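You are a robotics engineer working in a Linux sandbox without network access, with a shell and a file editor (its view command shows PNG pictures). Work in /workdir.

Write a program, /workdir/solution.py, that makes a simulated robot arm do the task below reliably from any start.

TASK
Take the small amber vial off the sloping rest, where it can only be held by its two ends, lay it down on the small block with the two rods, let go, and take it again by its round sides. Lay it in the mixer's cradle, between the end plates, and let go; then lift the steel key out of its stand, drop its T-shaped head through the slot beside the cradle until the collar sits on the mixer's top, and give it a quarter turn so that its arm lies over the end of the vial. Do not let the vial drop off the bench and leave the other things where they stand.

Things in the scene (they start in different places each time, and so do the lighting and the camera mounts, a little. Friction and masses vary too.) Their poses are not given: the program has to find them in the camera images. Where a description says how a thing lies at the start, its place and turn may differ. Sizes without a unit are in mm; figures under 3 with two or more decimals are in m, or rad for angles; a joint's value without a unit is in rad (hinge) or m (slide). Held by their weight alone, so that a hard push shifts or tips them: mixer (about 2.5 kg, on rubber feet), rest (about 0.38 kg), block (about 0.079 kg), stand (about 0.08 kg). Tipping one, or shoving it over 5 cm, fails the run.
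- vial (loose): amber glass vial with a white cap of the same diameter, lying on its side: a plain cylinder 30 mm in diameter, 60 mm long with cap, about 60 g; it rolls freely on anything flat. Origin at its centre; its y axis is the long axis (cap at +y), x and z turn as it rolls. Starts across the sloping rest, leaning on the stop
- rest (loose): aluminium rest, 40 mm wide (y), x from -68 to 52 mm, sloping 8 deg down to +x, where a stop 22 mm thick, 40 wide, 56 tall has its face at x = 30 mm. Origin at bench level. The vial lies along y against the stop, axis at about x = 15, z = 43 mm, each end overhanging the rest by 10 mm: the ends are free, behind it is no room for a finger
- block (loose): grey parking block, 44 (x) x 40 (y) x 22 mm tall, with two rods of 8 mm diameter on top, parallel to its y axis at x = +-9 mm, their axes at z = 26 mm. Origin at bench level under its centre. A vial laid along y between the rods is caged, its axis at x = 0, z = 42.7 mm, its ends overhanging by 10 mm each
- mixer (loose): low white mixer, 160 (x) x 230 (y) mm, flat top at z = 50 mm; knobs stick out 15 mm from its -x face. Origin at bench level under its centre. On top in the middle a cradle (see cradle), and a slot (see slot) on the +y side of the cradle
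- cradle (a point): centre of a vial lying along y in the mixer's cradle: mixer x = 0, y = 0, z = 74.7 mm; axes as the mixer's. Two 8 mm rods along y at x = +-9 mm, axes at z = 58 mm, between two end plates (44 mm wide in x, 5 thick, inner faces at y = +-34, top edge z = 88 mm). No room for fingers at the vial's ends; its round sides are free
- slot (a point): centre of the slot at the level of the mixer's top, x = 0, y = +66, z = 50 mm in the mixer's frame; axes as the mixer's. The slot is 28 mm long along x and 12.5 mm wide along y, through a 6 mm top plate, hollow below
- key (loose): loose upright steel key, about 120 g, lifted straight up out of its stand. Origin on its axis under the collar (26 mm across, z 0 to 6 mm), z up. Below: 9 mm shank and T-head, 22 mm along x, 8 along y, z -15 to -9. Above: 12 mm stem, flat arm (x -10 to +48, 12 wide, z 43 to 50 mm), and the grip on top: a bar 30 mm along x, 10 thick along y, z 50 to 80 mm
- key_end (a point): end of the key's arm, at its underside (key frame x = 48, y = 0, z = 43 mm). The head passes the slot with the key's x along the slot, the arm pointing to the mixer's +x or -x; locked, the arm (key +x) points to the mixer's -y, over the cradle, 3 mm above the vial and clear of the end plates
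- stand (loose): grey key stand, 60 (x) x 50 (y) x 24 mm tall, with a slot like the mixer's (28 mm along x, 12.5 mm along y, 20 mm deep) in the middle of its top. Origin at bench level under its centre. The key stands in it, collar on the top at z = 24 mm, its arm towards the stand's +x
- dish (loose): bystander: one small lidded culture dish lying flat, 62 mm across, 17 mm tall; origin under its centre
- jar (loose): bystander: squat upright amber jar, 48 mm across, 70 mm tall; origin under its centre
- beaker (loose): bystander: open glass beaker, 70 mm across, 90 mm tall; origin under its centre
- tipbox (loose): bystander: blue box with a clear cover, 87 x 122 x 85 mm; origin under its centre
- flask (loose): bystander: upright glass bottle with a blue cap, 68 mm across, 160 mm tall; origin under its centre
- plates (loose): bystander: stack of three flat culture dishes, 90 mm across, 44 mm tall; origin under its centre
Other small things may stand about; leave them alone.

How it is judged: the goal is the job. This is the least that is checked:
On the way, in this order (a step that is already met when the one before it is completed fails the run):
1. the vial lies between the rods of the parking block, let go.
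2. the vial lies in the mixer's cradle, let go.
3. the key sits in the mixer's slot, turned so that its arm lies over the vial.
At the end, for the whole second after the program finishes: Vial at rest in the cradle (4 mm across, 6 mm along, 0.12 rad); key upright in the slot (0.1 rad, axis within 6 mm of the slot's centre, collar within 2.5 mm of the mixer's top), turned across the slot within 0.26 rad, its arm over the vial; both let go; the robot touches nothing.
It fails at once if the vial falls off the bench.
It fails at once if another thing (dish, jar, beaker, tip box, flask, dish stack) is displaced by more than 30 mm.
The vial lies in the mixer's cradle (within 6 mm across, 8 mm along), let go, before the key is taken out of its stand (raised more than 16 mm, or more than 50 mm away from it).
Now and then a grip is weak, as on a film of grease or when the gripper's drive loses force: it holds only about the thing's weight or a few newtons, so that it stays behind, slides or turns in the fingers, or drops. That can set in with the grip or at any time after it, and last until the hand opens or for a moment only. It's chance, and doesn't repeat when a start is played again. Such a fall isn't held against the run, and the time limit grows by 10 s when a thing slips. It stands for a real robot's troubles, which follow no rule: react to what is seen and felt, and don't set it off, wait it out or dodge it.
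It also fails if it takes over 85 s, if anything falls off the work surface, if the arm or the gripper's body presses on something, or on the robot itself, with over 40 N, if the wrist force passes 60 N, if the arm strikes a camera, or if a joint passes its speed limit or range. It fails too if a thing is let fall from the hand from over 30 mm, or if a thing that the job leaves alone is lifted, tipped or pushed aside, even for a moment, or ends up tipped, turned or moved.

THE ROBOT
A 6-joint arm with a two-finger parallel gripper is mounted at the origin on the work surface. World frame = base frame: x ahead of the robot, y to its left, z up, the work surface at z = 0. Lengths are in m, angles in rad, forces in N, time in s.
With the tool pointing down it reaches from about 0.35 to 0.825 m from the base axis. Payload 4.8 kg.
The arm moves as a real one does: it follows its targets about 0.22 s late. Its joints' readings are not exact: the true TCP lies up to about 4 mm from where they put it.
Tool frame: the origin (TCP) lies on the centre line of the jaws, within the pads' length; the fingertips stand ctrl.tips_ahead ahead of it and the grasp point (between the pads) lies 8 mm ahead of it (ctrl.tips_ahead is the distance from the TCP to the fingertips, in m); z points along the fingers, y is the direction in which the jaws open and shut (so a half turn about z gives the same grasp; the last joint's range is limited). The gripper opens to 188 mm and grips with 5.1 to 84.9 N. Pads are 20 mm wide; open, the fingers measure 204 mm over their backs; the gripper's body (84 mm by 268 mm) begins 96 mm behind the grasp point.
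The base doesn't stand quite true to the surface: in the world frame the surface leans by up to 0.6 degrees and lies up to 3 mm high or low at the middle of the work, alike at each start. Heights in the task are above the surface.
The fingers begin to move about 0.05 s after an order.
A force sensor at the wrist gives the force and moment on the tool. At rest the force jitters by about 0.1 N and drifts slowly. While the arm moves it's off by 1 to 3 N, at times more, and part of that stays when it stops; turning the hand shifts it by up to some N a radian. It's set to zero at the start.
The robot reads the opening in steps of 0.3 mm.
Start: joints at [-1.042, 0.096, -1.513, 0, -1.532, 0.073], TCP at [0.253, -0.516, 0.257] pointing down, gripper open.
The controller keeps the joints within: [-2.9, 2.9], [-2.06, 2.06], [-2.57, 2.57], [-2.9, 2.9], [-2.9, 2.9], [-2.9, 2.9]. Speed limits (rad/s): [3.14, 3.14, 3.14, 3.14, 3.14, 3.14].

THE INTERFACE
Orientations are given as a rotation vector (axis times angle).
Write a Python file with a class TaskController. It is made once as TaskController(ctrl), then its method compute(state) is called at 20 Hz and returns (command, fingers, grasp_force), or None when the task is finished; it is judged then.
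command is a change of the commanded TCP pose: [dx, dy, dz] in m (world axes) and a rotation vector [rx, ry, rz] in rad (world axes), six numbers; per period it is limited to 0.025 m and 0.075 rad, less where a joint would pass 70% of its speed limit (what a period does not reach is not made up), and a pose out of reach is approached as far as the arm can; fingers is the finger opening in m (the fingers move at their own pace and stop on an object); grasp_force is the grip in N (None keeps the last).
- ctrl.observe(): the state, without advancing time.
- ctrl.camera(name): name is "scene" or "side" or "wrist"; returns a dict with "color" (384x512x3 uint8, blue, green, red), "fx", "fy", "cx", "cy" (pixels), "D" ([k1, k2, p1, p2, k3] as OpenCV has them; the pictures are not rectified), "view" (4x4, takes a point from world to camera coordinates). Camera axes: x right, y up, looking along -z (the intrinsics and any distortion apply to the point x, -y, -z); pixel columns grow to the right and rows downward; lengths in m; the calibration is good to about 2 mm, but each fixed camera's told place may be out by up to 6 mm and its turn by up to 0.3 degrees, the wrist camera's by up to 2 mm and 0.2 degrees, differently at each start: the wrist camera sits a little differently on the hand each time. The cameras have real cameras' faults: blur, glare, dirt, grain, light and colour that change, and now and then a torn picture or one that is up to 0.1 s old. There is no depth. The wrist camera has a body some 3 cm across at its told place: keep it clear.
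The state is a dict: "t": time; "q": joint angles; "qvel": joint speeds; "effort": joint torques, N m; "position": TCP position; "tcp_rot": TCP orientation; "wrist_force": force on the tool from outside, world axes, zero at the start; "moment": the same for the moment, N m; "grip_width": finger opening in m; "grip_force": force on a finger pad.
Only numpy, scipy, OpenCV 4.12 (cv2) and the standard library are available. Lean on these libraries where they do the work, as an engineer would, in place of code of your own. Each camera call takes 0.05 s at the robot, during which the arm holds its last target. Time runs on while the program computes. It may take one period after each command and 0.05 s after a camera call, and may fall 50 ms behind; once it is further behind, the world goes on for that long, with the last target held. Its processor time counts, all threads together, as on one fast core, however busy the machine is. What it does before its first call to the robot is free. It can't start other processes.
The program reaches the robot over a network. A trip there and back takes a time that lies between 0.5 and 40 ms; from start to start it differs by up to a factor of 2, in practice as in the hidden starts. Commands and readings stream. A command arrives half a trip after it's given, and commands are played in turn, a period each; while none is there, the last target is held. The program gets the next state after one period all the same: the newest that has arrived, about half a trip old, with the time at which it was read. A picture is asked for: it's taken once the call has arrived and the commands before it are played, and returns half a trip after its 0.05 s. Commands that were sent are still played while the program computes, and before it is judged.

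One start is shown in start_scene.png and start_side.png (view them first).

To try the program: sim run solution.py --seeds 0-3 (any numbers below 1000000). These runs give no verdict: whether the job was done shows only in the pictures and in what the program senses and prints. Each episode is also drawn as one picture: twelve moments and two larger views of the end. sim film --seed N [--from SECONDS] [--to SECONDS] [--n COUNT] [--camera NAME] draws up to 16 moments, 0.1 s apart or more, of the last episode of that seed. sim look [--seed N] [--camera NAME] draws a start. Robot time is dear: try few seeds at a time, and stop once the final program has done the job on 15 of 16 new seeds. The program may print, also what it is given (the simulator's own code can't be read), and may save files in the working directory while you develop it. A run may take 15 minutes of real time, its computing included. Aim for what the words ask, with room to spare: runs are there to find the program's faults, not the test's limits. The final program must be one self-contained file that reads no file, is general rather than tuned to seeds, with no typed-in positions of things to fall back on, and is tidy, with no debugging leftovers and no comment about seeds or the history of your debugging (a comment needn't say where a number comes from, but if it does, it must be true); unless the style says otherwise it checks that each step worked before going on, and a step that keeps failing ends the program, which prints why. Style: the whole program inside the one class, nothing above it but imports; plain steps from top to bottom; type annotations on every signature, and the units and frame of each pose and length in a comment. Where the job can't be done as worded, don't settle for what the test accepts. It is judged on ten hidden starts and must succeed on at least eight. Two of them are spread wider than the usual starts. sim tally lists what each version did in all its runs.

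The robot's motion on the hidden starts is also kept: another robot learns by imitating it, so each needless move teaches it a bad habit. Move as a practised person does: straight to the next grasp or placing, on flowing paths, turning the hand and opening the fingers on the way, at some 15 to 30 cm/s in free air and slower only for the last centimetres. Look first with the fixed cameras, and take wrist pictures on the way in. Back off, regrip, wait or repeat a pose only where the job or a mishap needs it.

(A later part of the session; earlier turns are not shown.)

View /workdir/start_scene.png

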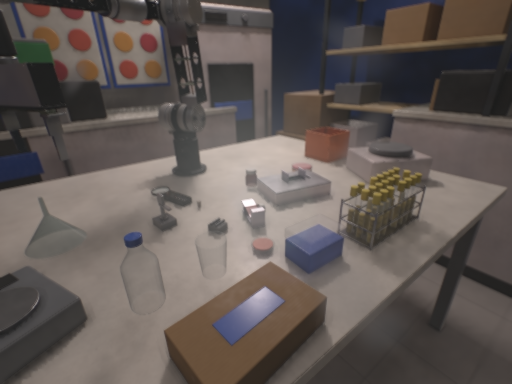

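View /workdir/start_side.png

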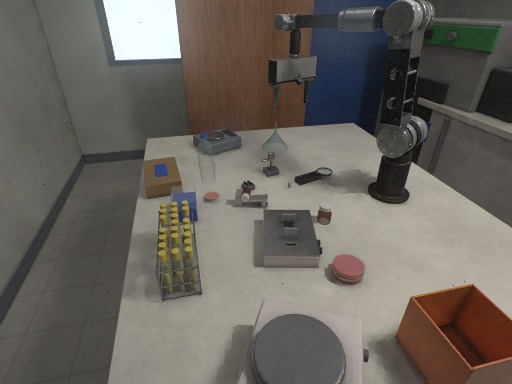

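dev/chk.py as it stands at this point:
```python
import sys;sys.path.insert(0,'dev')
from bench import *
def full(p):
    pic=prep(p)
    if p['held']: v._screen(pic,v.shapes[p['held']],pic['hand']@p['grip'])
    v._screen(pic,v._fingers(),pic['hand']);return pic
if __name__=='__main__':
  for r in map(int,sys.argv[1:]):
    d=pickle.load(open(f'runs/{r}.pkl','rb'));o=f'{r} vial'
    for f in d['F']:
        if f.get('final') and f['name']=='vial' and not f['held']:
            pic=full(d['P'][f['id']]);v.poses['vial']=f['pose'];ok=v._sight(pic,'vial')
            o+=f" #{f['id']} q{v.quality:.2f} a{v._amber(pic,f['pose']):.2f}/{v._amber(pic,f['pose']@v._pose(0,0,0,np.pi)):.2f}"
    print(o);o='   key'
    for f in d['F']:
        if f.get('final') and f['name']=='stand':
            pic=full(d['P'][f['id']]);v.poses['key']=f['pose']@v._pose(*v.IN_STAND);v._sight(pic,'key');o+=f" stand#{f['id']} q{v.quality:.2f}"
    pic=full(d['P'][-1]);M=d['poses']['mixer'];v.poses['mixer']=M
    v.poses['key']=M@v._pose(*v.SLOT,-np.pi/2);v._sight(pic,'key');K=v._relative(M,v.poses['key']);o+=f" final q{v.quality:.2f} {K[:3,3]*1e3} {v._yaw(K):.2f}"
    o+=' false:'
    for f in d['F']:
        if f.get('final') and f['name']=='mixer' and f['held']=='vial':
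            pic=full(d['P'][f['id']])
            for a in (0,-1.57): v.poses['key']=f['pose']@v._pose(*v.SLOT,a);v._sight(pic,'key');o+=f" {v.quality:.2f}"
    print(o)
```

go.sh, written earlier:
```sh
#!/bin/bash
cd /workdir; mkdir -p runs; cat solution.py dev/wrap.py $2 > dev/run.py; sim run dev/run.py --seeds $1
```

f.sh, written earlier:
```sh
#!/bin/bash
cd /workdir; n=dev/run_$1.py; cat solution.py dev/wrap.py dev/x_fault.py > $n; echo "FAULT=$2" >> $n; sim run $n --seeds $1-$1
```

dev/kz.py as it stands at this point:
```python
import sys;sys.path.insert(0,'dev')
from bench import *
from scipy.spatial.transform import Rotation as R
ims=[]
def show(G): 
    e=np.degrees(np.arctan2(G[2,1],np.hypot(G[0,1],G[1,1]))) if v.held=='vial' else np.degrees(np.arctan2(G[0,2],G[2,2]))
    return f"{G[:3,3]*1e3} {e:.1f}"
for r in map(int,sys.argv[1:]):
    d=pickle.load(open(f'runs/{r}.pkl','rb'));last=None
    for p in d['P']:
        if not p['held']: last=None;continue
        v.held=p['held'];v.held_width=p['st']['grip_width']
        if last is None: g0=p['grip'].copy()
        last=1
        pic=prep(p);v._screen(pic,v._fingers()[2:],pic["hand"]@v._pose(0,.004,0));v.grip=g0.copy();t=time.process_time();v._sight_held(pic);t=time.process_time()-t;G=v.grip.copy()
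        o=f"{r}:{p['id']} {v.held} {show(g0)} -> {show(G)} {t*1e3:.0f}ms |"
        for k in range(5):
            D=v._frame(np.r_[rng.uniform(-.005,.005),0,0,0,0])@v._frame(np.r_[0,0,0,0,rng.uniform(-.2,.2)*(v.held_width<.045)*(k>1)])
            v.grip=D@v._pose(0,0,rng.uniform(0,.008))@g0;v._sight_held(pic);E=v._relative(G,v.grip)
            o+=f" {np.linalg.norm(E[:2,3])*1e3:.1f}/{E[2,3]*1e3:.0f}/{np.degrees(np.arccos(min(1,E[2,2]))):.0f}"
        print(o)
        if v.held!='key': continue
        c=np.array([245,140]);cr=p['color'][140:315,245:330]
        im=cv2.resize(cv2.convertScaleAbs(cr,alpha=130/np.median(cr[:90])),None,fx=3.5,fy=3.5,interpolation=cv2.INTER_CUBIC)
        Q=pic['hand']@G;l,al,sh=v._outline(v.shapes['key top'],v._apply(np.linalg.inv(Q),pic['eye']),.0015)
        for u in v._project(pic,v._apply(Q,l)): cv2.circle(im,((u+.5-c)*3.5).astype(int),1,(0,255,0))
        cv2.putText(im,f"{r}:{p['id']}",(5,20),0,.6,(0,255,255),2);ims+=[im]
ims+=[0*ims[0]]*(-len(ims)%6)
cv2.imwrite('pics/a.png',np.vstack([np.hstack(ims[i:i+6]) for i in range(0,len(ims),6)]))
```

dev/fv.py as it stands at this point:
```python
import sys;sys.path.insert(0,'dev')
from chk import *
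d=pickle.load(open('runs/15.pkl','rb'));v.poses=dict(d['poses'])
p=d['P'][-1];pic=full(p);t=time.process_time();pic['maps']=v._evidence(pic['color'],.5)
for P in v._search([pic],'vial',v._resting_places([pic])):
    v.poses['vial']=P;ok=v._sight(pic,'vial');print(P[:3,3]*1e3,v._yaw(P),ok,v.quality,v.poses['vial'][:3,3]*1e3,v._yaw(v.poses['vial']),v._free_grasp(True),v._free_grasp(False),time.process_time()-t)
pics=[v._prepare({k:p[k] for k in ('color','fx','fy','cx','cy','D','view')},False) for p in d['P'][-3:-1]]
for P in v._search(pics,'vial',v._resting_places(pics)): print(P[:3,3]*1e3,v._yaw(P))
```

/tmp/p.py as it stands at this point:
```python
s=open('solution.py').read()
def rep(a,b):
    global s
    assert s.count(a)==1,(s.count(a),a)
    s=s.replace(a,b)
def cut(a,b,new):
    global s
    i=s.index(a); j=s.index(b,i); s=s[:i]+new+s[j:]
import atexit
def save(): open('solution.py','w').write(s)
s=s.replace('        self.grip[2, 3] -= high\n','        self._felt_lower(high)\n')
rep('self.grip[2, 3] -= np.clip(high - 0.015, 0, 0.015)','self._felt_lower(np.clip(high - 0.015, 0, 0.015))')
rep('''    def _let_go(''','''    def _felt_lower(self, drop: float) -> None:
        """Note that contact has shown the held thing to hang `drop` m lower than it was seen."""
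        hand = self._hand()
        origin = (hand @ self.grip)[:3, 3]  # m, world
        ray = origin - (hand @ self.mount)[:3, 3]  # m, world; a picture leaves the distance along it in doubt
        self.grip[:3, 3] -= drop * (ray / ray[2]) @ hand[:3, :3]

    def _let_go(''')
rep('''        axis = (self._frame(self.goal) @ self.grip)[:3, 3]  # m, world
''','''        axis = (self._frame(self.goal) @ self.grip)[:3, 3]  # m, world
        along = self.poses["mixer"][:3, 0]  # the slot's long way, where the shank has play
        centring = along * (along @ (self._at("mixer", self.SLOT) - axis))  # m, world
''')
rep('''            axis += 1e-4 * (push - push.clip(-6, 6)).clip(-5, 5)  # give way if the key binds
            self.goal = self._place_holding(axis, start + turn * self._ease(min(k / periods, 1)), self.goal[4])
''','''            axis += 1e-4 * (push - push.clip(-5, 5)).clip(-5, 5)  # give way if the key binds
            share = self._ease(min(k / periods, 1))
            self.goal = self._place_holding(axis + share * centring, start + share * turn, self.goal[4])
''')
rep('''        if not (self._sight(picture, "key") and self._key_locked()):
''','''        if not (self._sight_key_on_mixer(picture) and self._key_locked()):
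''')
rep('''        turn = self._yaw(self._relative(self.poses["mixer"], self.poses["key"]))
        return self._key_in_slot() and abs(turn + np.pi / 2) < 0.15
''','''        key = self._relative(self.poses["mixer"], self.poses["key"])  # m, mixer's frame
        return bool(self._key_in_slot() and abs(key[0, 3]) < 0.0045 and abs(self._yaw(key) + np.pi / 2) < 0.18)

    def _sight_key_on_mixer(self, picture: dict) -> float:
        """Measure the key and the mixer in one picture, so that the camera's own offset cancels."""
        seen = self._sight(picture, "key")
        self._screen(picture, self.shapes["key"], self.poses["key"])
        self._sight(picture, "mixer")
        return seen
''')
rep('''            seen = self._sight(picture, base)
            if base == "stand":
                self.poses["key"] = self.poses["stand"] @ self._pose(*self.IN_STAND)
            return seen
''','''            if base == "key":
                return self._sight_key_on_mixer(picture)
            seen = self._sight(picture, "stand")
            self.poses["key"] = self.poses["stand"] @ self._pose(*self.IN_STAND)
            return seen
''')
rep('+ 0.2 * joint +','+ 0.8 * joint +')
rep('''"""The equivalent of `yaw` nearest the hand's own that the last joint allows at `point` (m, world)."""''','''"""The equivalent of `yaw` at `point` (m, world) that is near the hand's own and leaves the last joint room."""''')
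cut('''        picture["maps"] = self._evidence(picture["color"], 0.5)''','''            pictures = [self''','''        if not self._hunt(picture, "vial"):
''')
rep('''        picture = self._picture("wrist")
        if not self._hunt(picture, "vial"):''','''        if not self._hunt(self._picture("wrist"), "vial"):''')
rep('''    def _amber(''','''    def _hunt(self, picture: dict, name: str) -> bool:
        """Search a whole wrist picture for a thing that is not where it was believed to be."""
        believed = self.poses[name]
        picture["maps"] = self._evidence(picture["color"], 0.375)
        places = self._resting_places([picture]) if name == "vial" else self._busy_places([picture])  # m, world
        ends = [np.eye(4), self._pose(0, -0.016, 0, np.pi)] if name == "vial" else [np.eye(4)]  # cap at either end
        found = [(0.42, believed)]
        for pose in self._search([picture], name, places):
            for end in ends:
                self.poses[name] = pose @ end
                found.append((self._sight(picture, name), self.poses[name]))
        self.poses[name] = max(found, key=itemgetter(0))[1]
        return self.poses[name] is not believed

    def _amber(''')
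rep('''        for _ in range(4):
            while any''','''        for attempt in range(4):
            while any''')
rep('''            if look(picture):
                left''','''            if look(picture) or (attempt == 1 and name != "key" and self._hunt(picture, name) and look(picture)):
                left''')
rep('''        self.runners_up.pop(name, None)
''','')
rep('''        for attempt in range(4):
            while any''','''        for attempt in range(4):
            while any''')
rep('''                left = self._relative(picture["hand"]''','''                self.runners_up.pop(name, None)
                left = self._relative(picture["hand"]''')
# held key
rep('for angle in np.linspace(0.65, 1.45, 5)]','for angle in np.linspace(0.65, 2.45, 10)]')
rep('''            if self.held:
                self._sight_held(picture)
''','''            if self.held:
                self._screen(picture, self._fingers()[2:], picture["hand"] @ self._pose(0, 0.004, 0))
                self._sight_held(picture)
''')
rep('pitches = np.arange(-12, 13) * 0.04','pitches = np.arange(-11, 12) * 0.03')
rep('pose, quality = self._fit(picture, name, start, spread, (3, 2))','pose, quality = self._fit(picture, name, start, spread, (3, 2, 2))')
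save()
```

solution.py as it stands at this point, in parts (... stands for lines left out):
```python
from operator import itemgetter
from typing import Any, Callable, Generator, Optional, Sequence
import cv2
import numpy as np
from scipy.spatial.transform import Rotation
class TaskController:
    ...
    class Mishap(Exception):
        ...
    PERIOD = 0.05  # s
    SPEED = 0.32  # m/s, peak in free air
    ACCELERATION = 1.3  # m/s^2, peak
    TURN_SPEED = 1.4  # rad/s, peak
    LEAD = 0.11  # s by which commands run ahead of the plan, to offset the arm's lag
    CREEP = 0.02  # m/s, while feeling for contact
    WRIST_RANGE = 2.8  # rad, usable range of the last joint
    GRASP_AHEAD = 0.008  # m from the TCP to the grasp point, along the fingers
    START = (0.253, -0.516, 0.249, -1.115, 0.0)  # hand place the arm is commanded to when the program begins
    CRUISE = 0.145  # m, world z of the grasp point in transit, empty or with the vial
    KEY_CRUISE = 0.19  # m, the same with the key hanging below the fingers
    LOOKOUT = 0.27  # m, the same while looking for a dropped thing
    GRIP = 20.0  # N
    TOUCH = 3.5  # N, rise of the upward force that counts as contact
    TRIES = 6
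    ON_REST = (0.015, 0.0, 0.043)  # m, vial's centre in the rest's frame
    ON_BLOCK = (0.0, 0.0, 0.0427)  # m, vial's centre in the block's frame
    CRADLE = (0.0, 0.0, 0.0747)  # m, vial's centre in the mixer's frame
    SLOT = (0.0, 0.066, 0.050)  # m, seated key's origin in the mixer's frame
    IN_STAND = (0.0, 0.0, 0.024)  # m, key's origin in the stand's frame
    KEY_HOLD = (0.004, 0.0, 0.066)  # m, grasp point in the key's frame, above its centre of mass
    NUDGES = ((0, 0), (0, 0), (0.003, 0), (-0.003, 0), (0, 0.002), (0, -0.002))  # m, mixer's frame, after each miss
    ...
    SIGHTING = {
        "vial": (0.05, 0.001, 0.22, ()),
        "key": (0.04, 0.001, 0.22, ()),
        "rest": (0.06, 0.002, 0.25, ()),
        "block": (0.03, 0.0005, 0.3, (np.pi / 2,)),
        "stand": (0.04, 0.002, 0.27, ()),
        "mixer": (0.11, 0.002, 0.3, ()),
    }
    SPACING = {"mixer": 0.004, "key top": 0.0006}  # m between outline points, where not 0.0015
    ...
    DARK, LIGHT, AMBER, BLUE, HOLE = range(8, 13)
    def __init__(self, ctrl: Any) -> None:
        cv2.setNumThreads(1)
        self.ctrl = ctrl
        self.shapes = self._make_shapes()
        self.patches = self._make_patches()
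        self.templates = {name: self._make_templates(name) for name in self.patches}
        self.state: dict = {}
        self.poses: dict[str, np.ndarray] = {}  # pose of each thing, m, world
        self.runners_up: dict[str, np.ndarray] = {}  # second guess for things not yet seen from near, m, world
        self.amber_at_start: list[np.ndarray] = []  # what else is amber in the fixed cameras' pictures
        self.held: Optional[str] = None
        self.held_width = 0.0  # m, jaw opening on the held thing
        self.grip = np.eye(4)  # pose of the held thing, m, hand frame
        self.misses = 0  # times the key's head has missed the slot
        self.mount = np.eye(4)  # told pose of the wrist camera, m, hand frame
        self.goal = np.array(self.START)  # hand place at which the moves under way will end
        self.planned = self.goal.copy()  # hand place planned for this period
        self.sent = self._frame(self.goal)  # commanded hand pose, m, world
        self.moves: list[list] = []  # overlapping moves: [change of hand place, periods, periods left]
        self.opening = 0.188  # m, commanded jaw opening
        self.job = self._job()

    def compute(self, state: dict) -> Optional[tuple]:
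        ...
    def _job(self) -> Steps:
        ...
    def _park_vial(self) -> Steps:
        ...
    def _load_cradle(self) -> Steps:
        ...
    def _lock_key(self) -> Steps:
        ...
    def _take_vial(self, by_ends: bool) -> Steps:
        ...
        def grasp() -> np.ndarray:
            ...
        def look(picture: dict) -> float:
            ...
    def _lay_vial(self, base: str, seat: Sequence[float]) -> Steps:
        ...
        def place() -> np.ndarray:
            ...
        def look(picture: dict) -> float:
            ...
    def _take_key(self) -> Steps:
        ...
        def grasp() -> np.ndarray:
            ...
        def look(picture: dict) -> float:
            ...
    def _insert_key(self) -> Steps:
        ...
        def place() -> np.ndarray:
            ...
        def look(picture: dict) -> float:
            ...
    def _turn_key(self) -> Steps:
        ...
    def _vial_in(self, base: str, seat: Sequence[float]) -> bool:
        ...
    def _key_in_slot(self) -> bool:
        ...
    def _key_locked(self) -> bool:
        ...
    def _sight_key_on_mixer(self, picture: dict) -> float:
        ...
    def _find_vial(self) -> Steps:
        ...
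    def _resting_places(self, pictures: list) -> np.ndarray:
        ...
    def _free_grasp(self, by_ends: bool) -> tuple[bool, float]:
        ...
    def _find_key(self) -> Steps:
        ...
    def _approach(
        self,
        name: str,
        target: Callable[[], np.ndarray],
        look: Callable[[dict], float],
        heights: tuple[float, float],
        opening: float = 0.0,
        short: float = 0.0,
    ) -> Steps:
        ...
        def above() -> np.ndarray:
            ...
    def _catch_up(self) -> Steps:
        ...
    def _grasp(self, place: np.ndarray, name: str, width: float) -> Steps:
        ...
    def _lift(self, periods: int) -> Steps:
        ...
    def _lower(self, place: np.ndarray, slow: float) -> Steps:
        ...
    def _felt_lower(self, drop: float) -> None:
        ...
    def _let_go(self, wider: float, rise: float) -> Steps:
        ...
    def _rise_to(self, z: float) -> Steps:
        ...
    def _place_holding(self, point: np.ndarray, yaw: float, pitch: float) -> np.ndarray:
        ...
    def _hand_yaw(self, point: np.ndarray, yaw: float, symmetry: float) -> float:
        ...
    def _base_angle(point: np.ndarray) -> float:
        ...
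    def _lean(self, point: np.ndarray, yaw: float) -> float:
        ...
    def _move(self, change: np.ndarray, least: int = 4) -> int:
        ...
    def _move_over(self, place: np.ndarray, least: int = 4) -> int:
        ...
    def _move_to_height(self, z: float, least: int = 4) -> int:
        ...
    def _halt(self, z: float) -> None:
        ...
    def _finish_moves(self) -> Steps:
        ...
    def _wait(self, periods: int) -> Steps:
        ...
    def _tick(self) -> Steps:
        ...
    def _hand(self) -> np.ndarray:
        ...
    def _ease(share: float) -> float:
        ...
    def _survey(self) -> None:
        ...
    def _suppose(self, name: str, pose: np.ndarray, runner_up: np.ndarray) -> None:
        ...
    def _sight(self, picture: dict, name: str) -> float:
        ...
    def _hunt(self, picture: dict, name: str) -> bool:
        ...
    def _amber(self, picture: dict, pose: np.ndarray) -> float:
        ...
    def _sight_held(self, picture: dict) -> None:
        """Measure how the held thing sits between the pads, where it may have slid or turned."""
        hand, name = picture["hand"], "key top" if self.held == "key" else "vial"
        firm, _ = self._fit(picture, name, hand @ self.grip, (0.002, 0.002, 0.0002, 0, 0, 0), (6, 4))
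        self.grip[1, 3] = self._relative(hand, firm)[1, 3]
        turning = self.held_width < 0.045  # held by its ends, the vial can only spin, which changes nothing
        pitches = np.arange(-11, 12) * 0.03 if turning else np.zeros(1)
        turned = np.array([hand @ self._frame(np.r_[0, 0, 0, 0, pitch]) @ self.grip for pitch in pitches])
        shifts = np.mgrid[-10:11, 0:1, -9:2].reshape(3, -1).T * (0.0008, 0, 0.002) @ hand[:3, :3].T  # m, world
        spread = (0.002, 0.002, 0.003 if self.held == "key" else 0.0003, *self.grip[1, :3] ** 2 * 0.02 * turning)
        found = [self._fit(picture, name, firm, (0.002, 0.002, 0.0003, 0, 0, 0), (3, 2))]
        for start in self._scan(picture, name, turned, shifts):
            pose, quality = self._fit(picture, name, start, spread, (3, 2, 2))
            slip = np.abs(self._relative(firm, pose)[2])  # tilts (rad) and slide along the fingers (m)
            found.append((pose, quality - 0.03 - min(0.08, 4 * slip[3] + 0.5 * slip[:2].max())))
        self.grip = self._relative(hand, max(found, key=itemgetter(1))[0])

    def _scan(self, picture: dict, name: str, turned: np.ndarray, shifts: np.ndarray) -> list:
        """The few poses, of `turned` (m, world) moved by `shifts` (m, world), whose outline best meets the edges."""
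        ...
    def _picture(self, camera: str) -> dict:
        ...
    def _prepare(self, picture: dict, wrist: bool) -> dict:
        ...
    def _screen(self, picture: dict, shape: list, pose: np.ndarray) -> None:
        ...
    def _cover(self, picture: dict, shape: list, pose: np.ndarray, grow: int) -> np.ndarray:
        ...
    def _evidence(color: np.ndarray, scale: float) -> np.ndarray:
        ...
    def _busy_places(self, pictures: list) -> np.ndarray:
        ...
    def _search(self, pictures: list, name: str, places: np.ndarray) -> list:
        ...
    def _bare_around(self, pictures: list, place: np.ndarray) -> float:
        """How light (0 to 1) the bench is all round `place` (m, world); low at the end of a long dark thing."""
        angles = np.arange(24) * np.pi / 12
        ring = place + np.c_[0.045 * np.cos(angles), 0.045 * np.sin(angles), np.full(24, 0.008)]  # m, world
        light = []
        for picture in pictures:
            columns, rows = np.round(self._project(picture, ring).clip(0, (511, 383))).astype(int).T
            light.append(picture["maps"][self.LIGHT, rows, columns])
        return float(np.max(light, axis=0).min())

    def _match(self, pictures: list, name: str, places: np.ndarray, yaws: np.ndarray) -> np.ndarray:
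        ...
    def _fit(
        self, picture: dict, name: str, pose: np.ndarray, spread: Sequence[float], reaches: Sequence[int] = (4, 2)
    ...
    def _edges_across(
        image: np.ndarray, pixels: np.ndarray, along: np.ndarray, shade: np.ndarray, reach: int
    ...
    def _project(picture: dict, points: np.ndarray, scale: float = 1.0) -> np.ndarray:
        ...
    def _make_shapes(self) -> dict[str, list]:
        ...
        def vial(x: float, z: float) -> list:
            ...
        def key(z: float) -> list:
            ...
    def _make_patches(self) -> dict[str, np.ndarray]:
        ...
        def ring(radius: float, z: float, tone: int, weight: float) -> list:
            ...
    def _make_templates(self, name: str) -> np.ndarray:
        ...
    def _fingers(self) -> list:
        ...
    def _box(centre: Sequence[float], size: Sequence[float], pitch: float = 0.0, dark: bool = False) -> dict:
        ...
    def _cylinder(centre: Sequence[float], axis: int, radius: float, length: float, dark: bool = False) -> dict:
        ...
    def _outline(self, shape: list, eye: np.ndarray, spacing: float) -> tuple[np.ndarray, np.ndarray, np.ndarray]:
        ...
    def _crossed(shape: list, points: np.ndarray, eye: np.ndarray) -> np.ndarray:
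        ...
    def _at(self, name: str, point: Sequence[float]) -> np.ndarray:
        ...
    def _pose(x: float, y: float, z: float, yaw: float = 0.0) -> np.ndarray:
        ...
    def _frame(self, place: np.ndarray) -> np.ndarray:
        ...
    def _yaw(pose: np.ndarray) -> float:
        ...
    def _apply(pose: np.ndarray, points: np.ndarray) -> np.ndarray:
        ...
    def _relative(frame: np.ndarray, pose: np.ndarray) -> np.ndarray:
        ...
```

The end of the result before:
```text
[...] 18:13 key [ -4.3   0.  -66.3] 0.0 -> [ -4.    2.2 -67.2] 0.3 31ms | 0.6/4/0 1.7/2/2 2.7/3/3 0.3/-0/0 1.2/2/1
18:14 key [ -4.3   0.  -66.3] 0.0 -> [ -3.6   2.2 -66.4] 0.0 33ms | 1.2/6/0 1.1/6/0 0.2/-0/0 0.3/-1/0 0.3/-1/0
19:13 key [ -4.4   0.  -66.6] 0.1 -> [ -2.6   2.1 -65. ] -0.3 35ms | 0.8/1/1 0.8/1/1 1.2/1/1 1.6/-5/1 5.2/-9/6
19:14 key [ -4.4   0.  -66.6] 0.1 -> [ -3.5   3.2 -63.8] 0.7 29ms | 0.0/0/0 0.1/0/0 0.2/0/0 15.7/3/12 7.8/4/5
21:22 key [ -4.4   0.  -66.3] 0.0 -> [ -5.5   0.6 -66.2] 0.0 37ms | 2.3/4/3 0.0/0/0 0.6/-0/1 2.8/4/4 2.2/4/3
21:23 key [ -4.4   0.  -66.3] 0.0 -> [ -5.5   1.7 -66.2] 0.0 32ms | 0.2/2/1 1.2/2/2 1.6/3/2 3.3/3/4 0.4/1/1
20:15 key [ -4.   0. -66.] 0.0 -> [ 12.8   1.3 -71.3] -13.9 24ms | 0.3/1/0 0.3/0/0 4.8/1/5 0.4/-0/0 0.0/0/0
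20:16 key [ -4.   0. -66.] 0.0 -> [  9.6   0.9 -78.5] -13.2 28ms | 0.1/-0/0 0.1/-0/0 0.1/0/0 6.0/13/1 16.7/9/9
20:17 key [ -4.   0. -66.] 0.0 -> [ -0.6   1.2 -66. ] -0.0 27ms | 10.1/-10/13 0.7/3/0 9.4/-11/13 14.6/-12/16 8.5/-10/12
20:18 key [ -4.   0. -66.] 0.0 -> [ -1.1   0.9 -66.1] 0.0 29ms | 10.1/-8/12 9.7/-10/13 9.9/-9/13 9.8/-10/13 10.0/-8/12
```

```bash
cd /workdir && export OMP_NUM_THREADS=1 OPENBLAS_NUM_THREADS=1; cat /tmp/lib.py - > /tmp/p.py <<'E'
cut('''        spread = (0.002, 0.002, 0.003 if''','''        self.grip = self._relative(hand, max(''','''        shift = (0.002, 0.002, 0.003 if self.held == "key" else 0.0003)  # m, doubt along the thing's own axes
        found = [self._fit(picture, name, firm, (*shift, 0, 0, 0), (3, 2, 2))]
        for start in self._scan(picture, name, turned, shifts):
            pose, quality = self._fit(picture, name, start, (*shift, *self.grip[1, :3] ** 2 * 0.02 * turning), (3, 2))
            slip = np.abs(self._relative(firm, pose)[2])  # tilts (rad) and slide along the fingers (m)
            found.append((pose, quality - 0.03 - min(0.08, 4 * slip[3] + 0.7 * slip[:2].max())))
''')
save()
E
python3 /tmp/p.py; python3 dev/kz.py 10 11 12 13 14 16 17 18 19 21 20 | grep key | cut -c1-70
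cat > dev/hunt.py <<'E'
import sys;sys.path.insert(0,'dev')
from chk import *
for r in map(int,sys.argv[1:]):
    d=pickle.load(open(f'runs/{r}.pkl','rb'));o=f'{r}'
    for name in ('rest','block','stand','mixer'):
        F=[f for f in d['F'] if f.get('final') and f['name']==name and f['q']>.25]
        if not F: continue
        f=F[min(1,len(F)-1)];v.poses=dict(d['poses']);pic=full(d['P'][f['id']]);t=time.process_time()
        ok=v._hunt(pic,name);Q=v._relative(f['pose'],v.poses[name]);t=time.process_time()-t
        o+=f" | {name} {ok} q{f['q']:.2f} {np.linalg.norm(Q[:2,3])*1e3:.0f}mm {np.degrees(v._yaw(Q)):.0f}d {t*1e3:.0f}ms"
    print(o)
d=pickle.load(open('runs/22.pkl','rb'))
for i,n in ((6,'vial'),(12,'block'),(20,'block')): v.poses=dict(d['poses']);print(v._hunt(full(d['P'][i]),n),v.poses[n][:3,3]*1e3,v._yaw(v.poses[n]))
d=pickle.load(open('runs/15.pkl','rb'));v.poses=dict(d['poses']);print(v._hunt(full(d['P'][-1]),'vial'),v.poses['vial'][:3,3]*1e3,v._yaw(v.poses['vial']))
E
python3 dev/hunt.py 10 11 12 13 14 16 17 18 19 20 21
```

```text
10:13 key [ -4.3   0.  -64.5] 0.0 -> [ -3.4   0.4 -63.2] 0.0 32ms | 0.
10:14 key [ -4.3   0.  -64.5] 0.0 -> [ -3.4   0.1 -63.5] 0.0 25ms | 0.
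11:13 key [ -4.4   0.  -64.4] 0.0 -> [ -2.2   1.1 -60.6] 0.0 33ms | 0.
11:14 key [ -4.4   0.  -64.4] 0.0 -> [ -2.2   0.6 -60.7] 0.0 29ms | 0.
12:13 key [ -4.4   0.  -64.7] 0.1 -> [ -2.6   3.  -60.1] 0.8 29ms | 0.
12:14 key [ -4.4   0.  -64.7] 0.1 -> [ -2.7   3.1 -60.4] 0.8 26ms | 0.
13:14 key [ -4.2   0.  -64.5] 0.0 -> [ -3.5   0.8 -63.2] 0.0 28ms | 0.
13:15 key [ -4.2   0.  -64.5] 0.0 -> [ -3.5   0.8 -63. ] 0.0 30ms | 0.
14:16 key [ -4.3   0.  -64.3] 0.0 -> [ -7.9   1.5 -66.2] 0.0 24ms | 3.
14:17 key [ -4.3   0.  -64.3] 0.0 -> [ -7.9   1.7 -66.1] 0.0 29ms | 0.
14:18 key [ -4.3   0.  -64.3] 0.0 -> [ -8.7   1.  -68.8] 0.0 30ms | 2.
16:13 key [ -4.3   0.  -66.6] 0.0 -> [ -3.8   2.1 -64.3] 0.0 24ms | 0.
16:14 key [ -4.3   0.  -66.6] 0.0 -> [ -3.8   1.7 -64.5] 0.0 28ms | 0.
17:13 key [ -4.4   0.  -66.3] 0.0 -> [ -3.4   0.  -66.5] 0.0 29ms | 0.
17:14 key [ -4.4   0.  -66.3] 0.0 -> [ -3.4   0.6 -66.1] 0.0 28ms | 0.
18:13 key [ -4.3   0.  -66.3] 0.0 -> [ -3.8   2.1 -67.5] 0.0 31ms | 0.
18:14 key [ -4.3   0.  -66.3] 0.0 -> [ -3.8   2.  -67.6] 0.0 29ms | 1.
19:13 key [ -4.4   0.  -66.6] 0.1 -> [ -3.    2.2 -64.7] 0.1 29ms | 0.
19:14 key [ -4.4   0.  -66.6] 0.1 -> [ -3.    3.1 -64.8] 0.1 26ms | 0.
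21:22 key [ -4.4   0.  -66.3] 0.0 -> [ -5.4   0.6 -65.6] 0.0 31ms | 0.
21:23 key [ -4.4   0.  -66.3] 0.0 -> [ -5.2   1.8 -65.1] 0.0 31ms | 1.
20:15 key [ -4.   0. -66.] 0.0 -> [ 12.8   1.3 -71.3] -13.9 29ms | 0.3
20:16 key [ -4.   0. -66.] 0.0 -> [  9.5   0.9 -78.6] -13.2 30ms | 0.0
20:17 key [ -4.   0. -66.] 0.0 -> [ -2.4   1.4 -69.4] -0.0 32ms | 11.8
20:18 key [ -4.   0. -66.] 0.0 -> [ -2.5   0.8 -68.8] 0.0 30ms | 12.0/
Traceback (most recent call last):
  File "/workdir/dev/hunt.py", line 9, in <module>
    ok=v._hunt(pic,name);Q=v._relative(f['pose'],v.poses[name]);t=time.process_time()-t
  File "/workdir/solution.py", line 615, in _hunt
    for pose in self._search([picture], name, places):
                ~~~~~~~~~~~~^^^^^^^^^^^^^^^^^^^^^^^^^
  File "/workdir/solution.py", line 766, in _search
    alone = self._bare_around(pictures, fine_places[i]) if name == "block" else 0.0
            ~~~~~~~~~~~~~~~~~^^^^^^^^^^^^^^^^^^^^^^^^^^
  File "/workdir/solution.py", line 777, in _bare_around
    light.append(picture["maps"][self.LIGHT, rows, columns])
                 ~~~~~~~~~~~~~~~^^^^^^^^^^^^^^^^^^^^^^^^^^^
IndexError: index 144 is out of bounds for axis 1 with size 144
```

```bash
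cd /workdir && export OMP_NUM_THREADS=1 OPENBLAS_NUM_THREADS=1; cat /tmp/lib.py - > /tmp/p.py <<'E'
rep('''            columns, rows = np.round(self._project(picture, ring).clip(0, (511, 383))).astype(int).T
''','''            scale = picture["maps"].shape[2] / 512
            columns, rows = (self._project(picture, ring).clip(0, (511, 383)) * scale).astype(int).T
''')
rep('''key=itemgetter(1))[0])
''','''key=itemgetter(1))[0])
        self.asides.append(self.grip[1, 3])
        self.grip[1, 3] = np.median(self.asides)  # the jaws centre what they hold, so this is the camera's offset
''')
rep('''        self.misses = 0''','''        self.asides: list[float] = []  # hand-frame y, m, at which held things have been seen
        self.misses = 0''')
save()
E
python3 /tmp/p.py; python3 dev/hunt.py 10 11 12 13 14 16 17 18 19 20 21
```

```text
10 | rest True q0.63 0mm -0d 406ms | block True q0.67 0mm -180d 350ms | stand True q0.49 0mm -0d 386ms | mixer True q0.43 0mm -0d 287ms
11 | rest True q0.41 0mm -0d 280ms | block True q0.65 0mm -0d 323ms | stand False q0.50 0mm -0d 351ms | mixer True q0.43 0mm -0d 255ms
12 | rest True q0.55 1mm -2d 360ms | block True q0.66 0mm 0d 382ms | stand True q0.48 1mm -0d 414ms | mixer True q0.44 0mm -0d 306ms
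13 | rest True q0.60 0mm -0d 364ms | block True q0.57 0mm 0d 401ms | stand True q0.49 0mm -0d 369ms | mixer True q0.51 0mm -0d 314ms
14 | rest True q0.54 0mm -0d 380ms | block True q0.51 0mm -0d 429ms | stand False q0.43 0mm -0d 397ms | mixer True q0.45 0mm -0d 294ms
16 | rest True q0.58 0mm 0d 320ms | block True q0.62 0mm -0d 324ms | stand True q0.50 2mm 0d 384ms | mixer True q0.49 0mm 0d 309ms
17 | rest True q0.61 0mm 0d 369ms | block True q0.62 4mm 0d 377ms | stand False q0.36 0mm -0d 386ms | mixer False q0.43 2mm -0d 322ms
18 | rest True q0.61 0mm 0d 363ms | block True q0.66 0mm 0d 422ms | stand True q0.47 0mm 0d 375ms | mixer True q0.47 0mm -0d 292ms
19 | rest False q0.38 0mm -0d 342ms | block True q0.67 0mm -0d 343ms | stand False q0.49 0mm -0d 393ms | mixer False q0.40 5mm 0d 317ms
20 | rest True q0.52 1mm -1d 369ms | block True q0.61 0mm 0d 388ms | stand False q0.34 0mm -0d 412ms | mixer False q0.33 3mm 0d 332ms
21 | rest True q0.51 0mm -0d 412ms | block True q0.69 0mm -180d 417ms | stand True q0.50 0mm 0d 385ms | mixer True q0.56 0mm 0d 363ms
True [585.6   1.2  14.6] -1.5206423930607071
True [725.8  24.5  -0.1] -0.16014622064974604
True [725.8  24.6  -0.2] -0.15677854659100224
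True [498.2 -52.6  14.6] -1.1672921581938172
```

```bash
cd /workdir && cat /tmp/lib.py - > /tmp/p.py <<'E'
rep('found = [(0.42, believed)]','found = [(0.45 if name in ("vial", "block") else 0.35, believed)]  # small things are easily mimicked')
save()
E
python3 /tmp/p.py; dev/f.sh 30 "dict(ends=('loose',24,5),sides=('loose',28,5),key=('off',-2,8,-.12))"; dev/go.sh 31-36
```

```text
seed 30: ran (51.74 s, 1.32 s of it while the program computed)
  peaks (forces smoothed over 0.04 s; joint_speed as a share of its limit): {'wrist_N': 9.89, 'joint_speed': 0.48}
  printed:
    6.4 s, trying to park the vial on the block: the vial slipped out of the fingers
    23.8 s, trying to lay the vial in the cradle: the vial slipped out of the fingers
    true grip key [-11.9   0.  -74.7] 0.12
    49.7 s, trying to lock the key: the key is not seen locked
    Done: the vial lies in the cradle under the locked key.
    saved run | 23 | pictures | 33 | vial high -3.9 grip [ -1.3   1.5 -11.5] pitch -0.00 | vial high -0.5 grip [-0.4  1.1 -0.6] pitch -0.00 | vial high -2.5 grip [ 0.1  1.  -1. ] pitch -0.00 | key high -2.0 grip [-10.9   1.  -73.4] pitch -0.12
seed 30 drawn, picture: /workdir/pics/film_49_30.png
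1 run
seed 31: ran (26.16 s, 0.66 s of it while the program computed)
  peaks (forces smoothed over 0.04 s; joint_speed as a share of its limit): {'wrist_N': 8.81, 'joint_speed': 0.55}
  printed:
    Done: the vial lies in the cradle under the locked key.
    saved run | 25 | pictures | 16 | vial high 1.3 grip [ 1.5 -0.6  3.6] pitch 0.00 | vial high -1.0 grip [-0.5 -0.7 -0.6] pitch -0.00 | key high -2.2 grip [ -5.7  -0.6 -67.5] pitch -0.03
seed 32: ran (28.99 s, 0.85 s of it while the program computed)
  peaks (forces smoothed over 0.04 s; joint_speed as a share of its limit): {'wrist_N': 9.84, 'joint_speed': 0.59}
  printed:
    Done: the vial lies in the cradle under the locked key.
    saved run | 27 | pictures | 16 | vial high 0.1 grip [-0.4  1.6 -0. ] pitch -0.00 | vial high -3.2 grip [-0.5  1.3 -0.3] pitch 0.00 | key high 0.3 grip [ -4.8   1.6 -63.1] pitch -0.03
seed 33: ran (27.1 s, 1.12 s of it while the program computed)
  peaks (forces smoothed over 0.04 s; joint_speed as a share of its limit): {'wrist_N': 10.59, 'joint_speed': 0.47}
  printed:
    7.5 s, trying to park the vial on the block: the vial is not seen between the rods
    Done: the vial lies in the cradle under the locked key.
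    saved run | 24 | pictures | 17 | vial high -1.6 grip [-0.5  0.4 -0.1] pitch -0.00 | vial high 0.3 grip [ 0.9  0.9 -0.3] pitch 0.04 | key high 0.8 grip [ -3.7   1.3 -64.9] pitch -0.00
seed 34: ran (29.97 s, 0.79 s of it while the program computed)
  peaks (forces smoothed over 0.04 s; joint_speed as a share of its limit): {'wrist_N': 9.31, 'joint_speed': 0.57}
  printed:
    Done: the vial lies in the cradle under the locked key.
    saved run | 26 | pictures | 17 | vial high 0.3 grip [ 0.1  1.3 -0.2] pitch -0.00 | vial high -1.1 grip [-0.2  1.3 -0.3] pitch 0.00 | key high -0.9 grip [ -3.7   1.3 -66.3] pitch -0.00
seed 35: ran (28.98 s, 0.82 s of it while the program computed)
  peaks (forces smoothed over 0.04 s; joint_speed as a share of its limit): {'wrist_N': 9.92, 'joint_speed': 0.47}
  printed:
    8.1 s, trying to park the vial on the block: the vial is not seen between the rods
    27.0 s, trying to lock the key: the key is not seen locked
    Done: the vial lies in the cradle under the locked key.
    saved run | 29 | pictures | 18 | vial high -2.6 grip [-0.6  0.1 -0.2] pitch -0.00 | vial high -0.3 grip [0.6 0.6 1.6] pitch 0.01 | key high -0.6 grip [ -2.5   0.9 -64. ] pitch -0.00
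seed 36: ran (26.46 s, 0.54 s of it while the program computed)
  peaks (forces smoothed over 0.04 s; joint_speed as a share of its limit): {'wrist_N': 8.56, 'joint_speed': 0.57}
  printed:
    Done: the vial lies in the cradle under the locked key.
    saved run | 28 | pictures | 16 | vial high -1.1 grip [-0.2 -0.1 -0.4] pitch -0.00 | vial high -1.4 grip [-0.7  0.2 -1. ] pitch 0.00 | key high -1.4 grip [ -4.    0.2 -65.2] pitch -0.01
seed 31 drawn, picture: /workdir/pics/film_55_31.png
seed 32 drawn, picture: /workdir/pics/film_55_32.png
seed 33 drawn, picture: /workdir/pics/film_55_33.png
seed 34 drawn, picture: /workdir/pics/film_55_34.png
seed 35 drawn, picture: /workdir/pics/film_55_35.png
seed 36 drawn, picture: /workdir/pics/film_55_36.png
6 run
```

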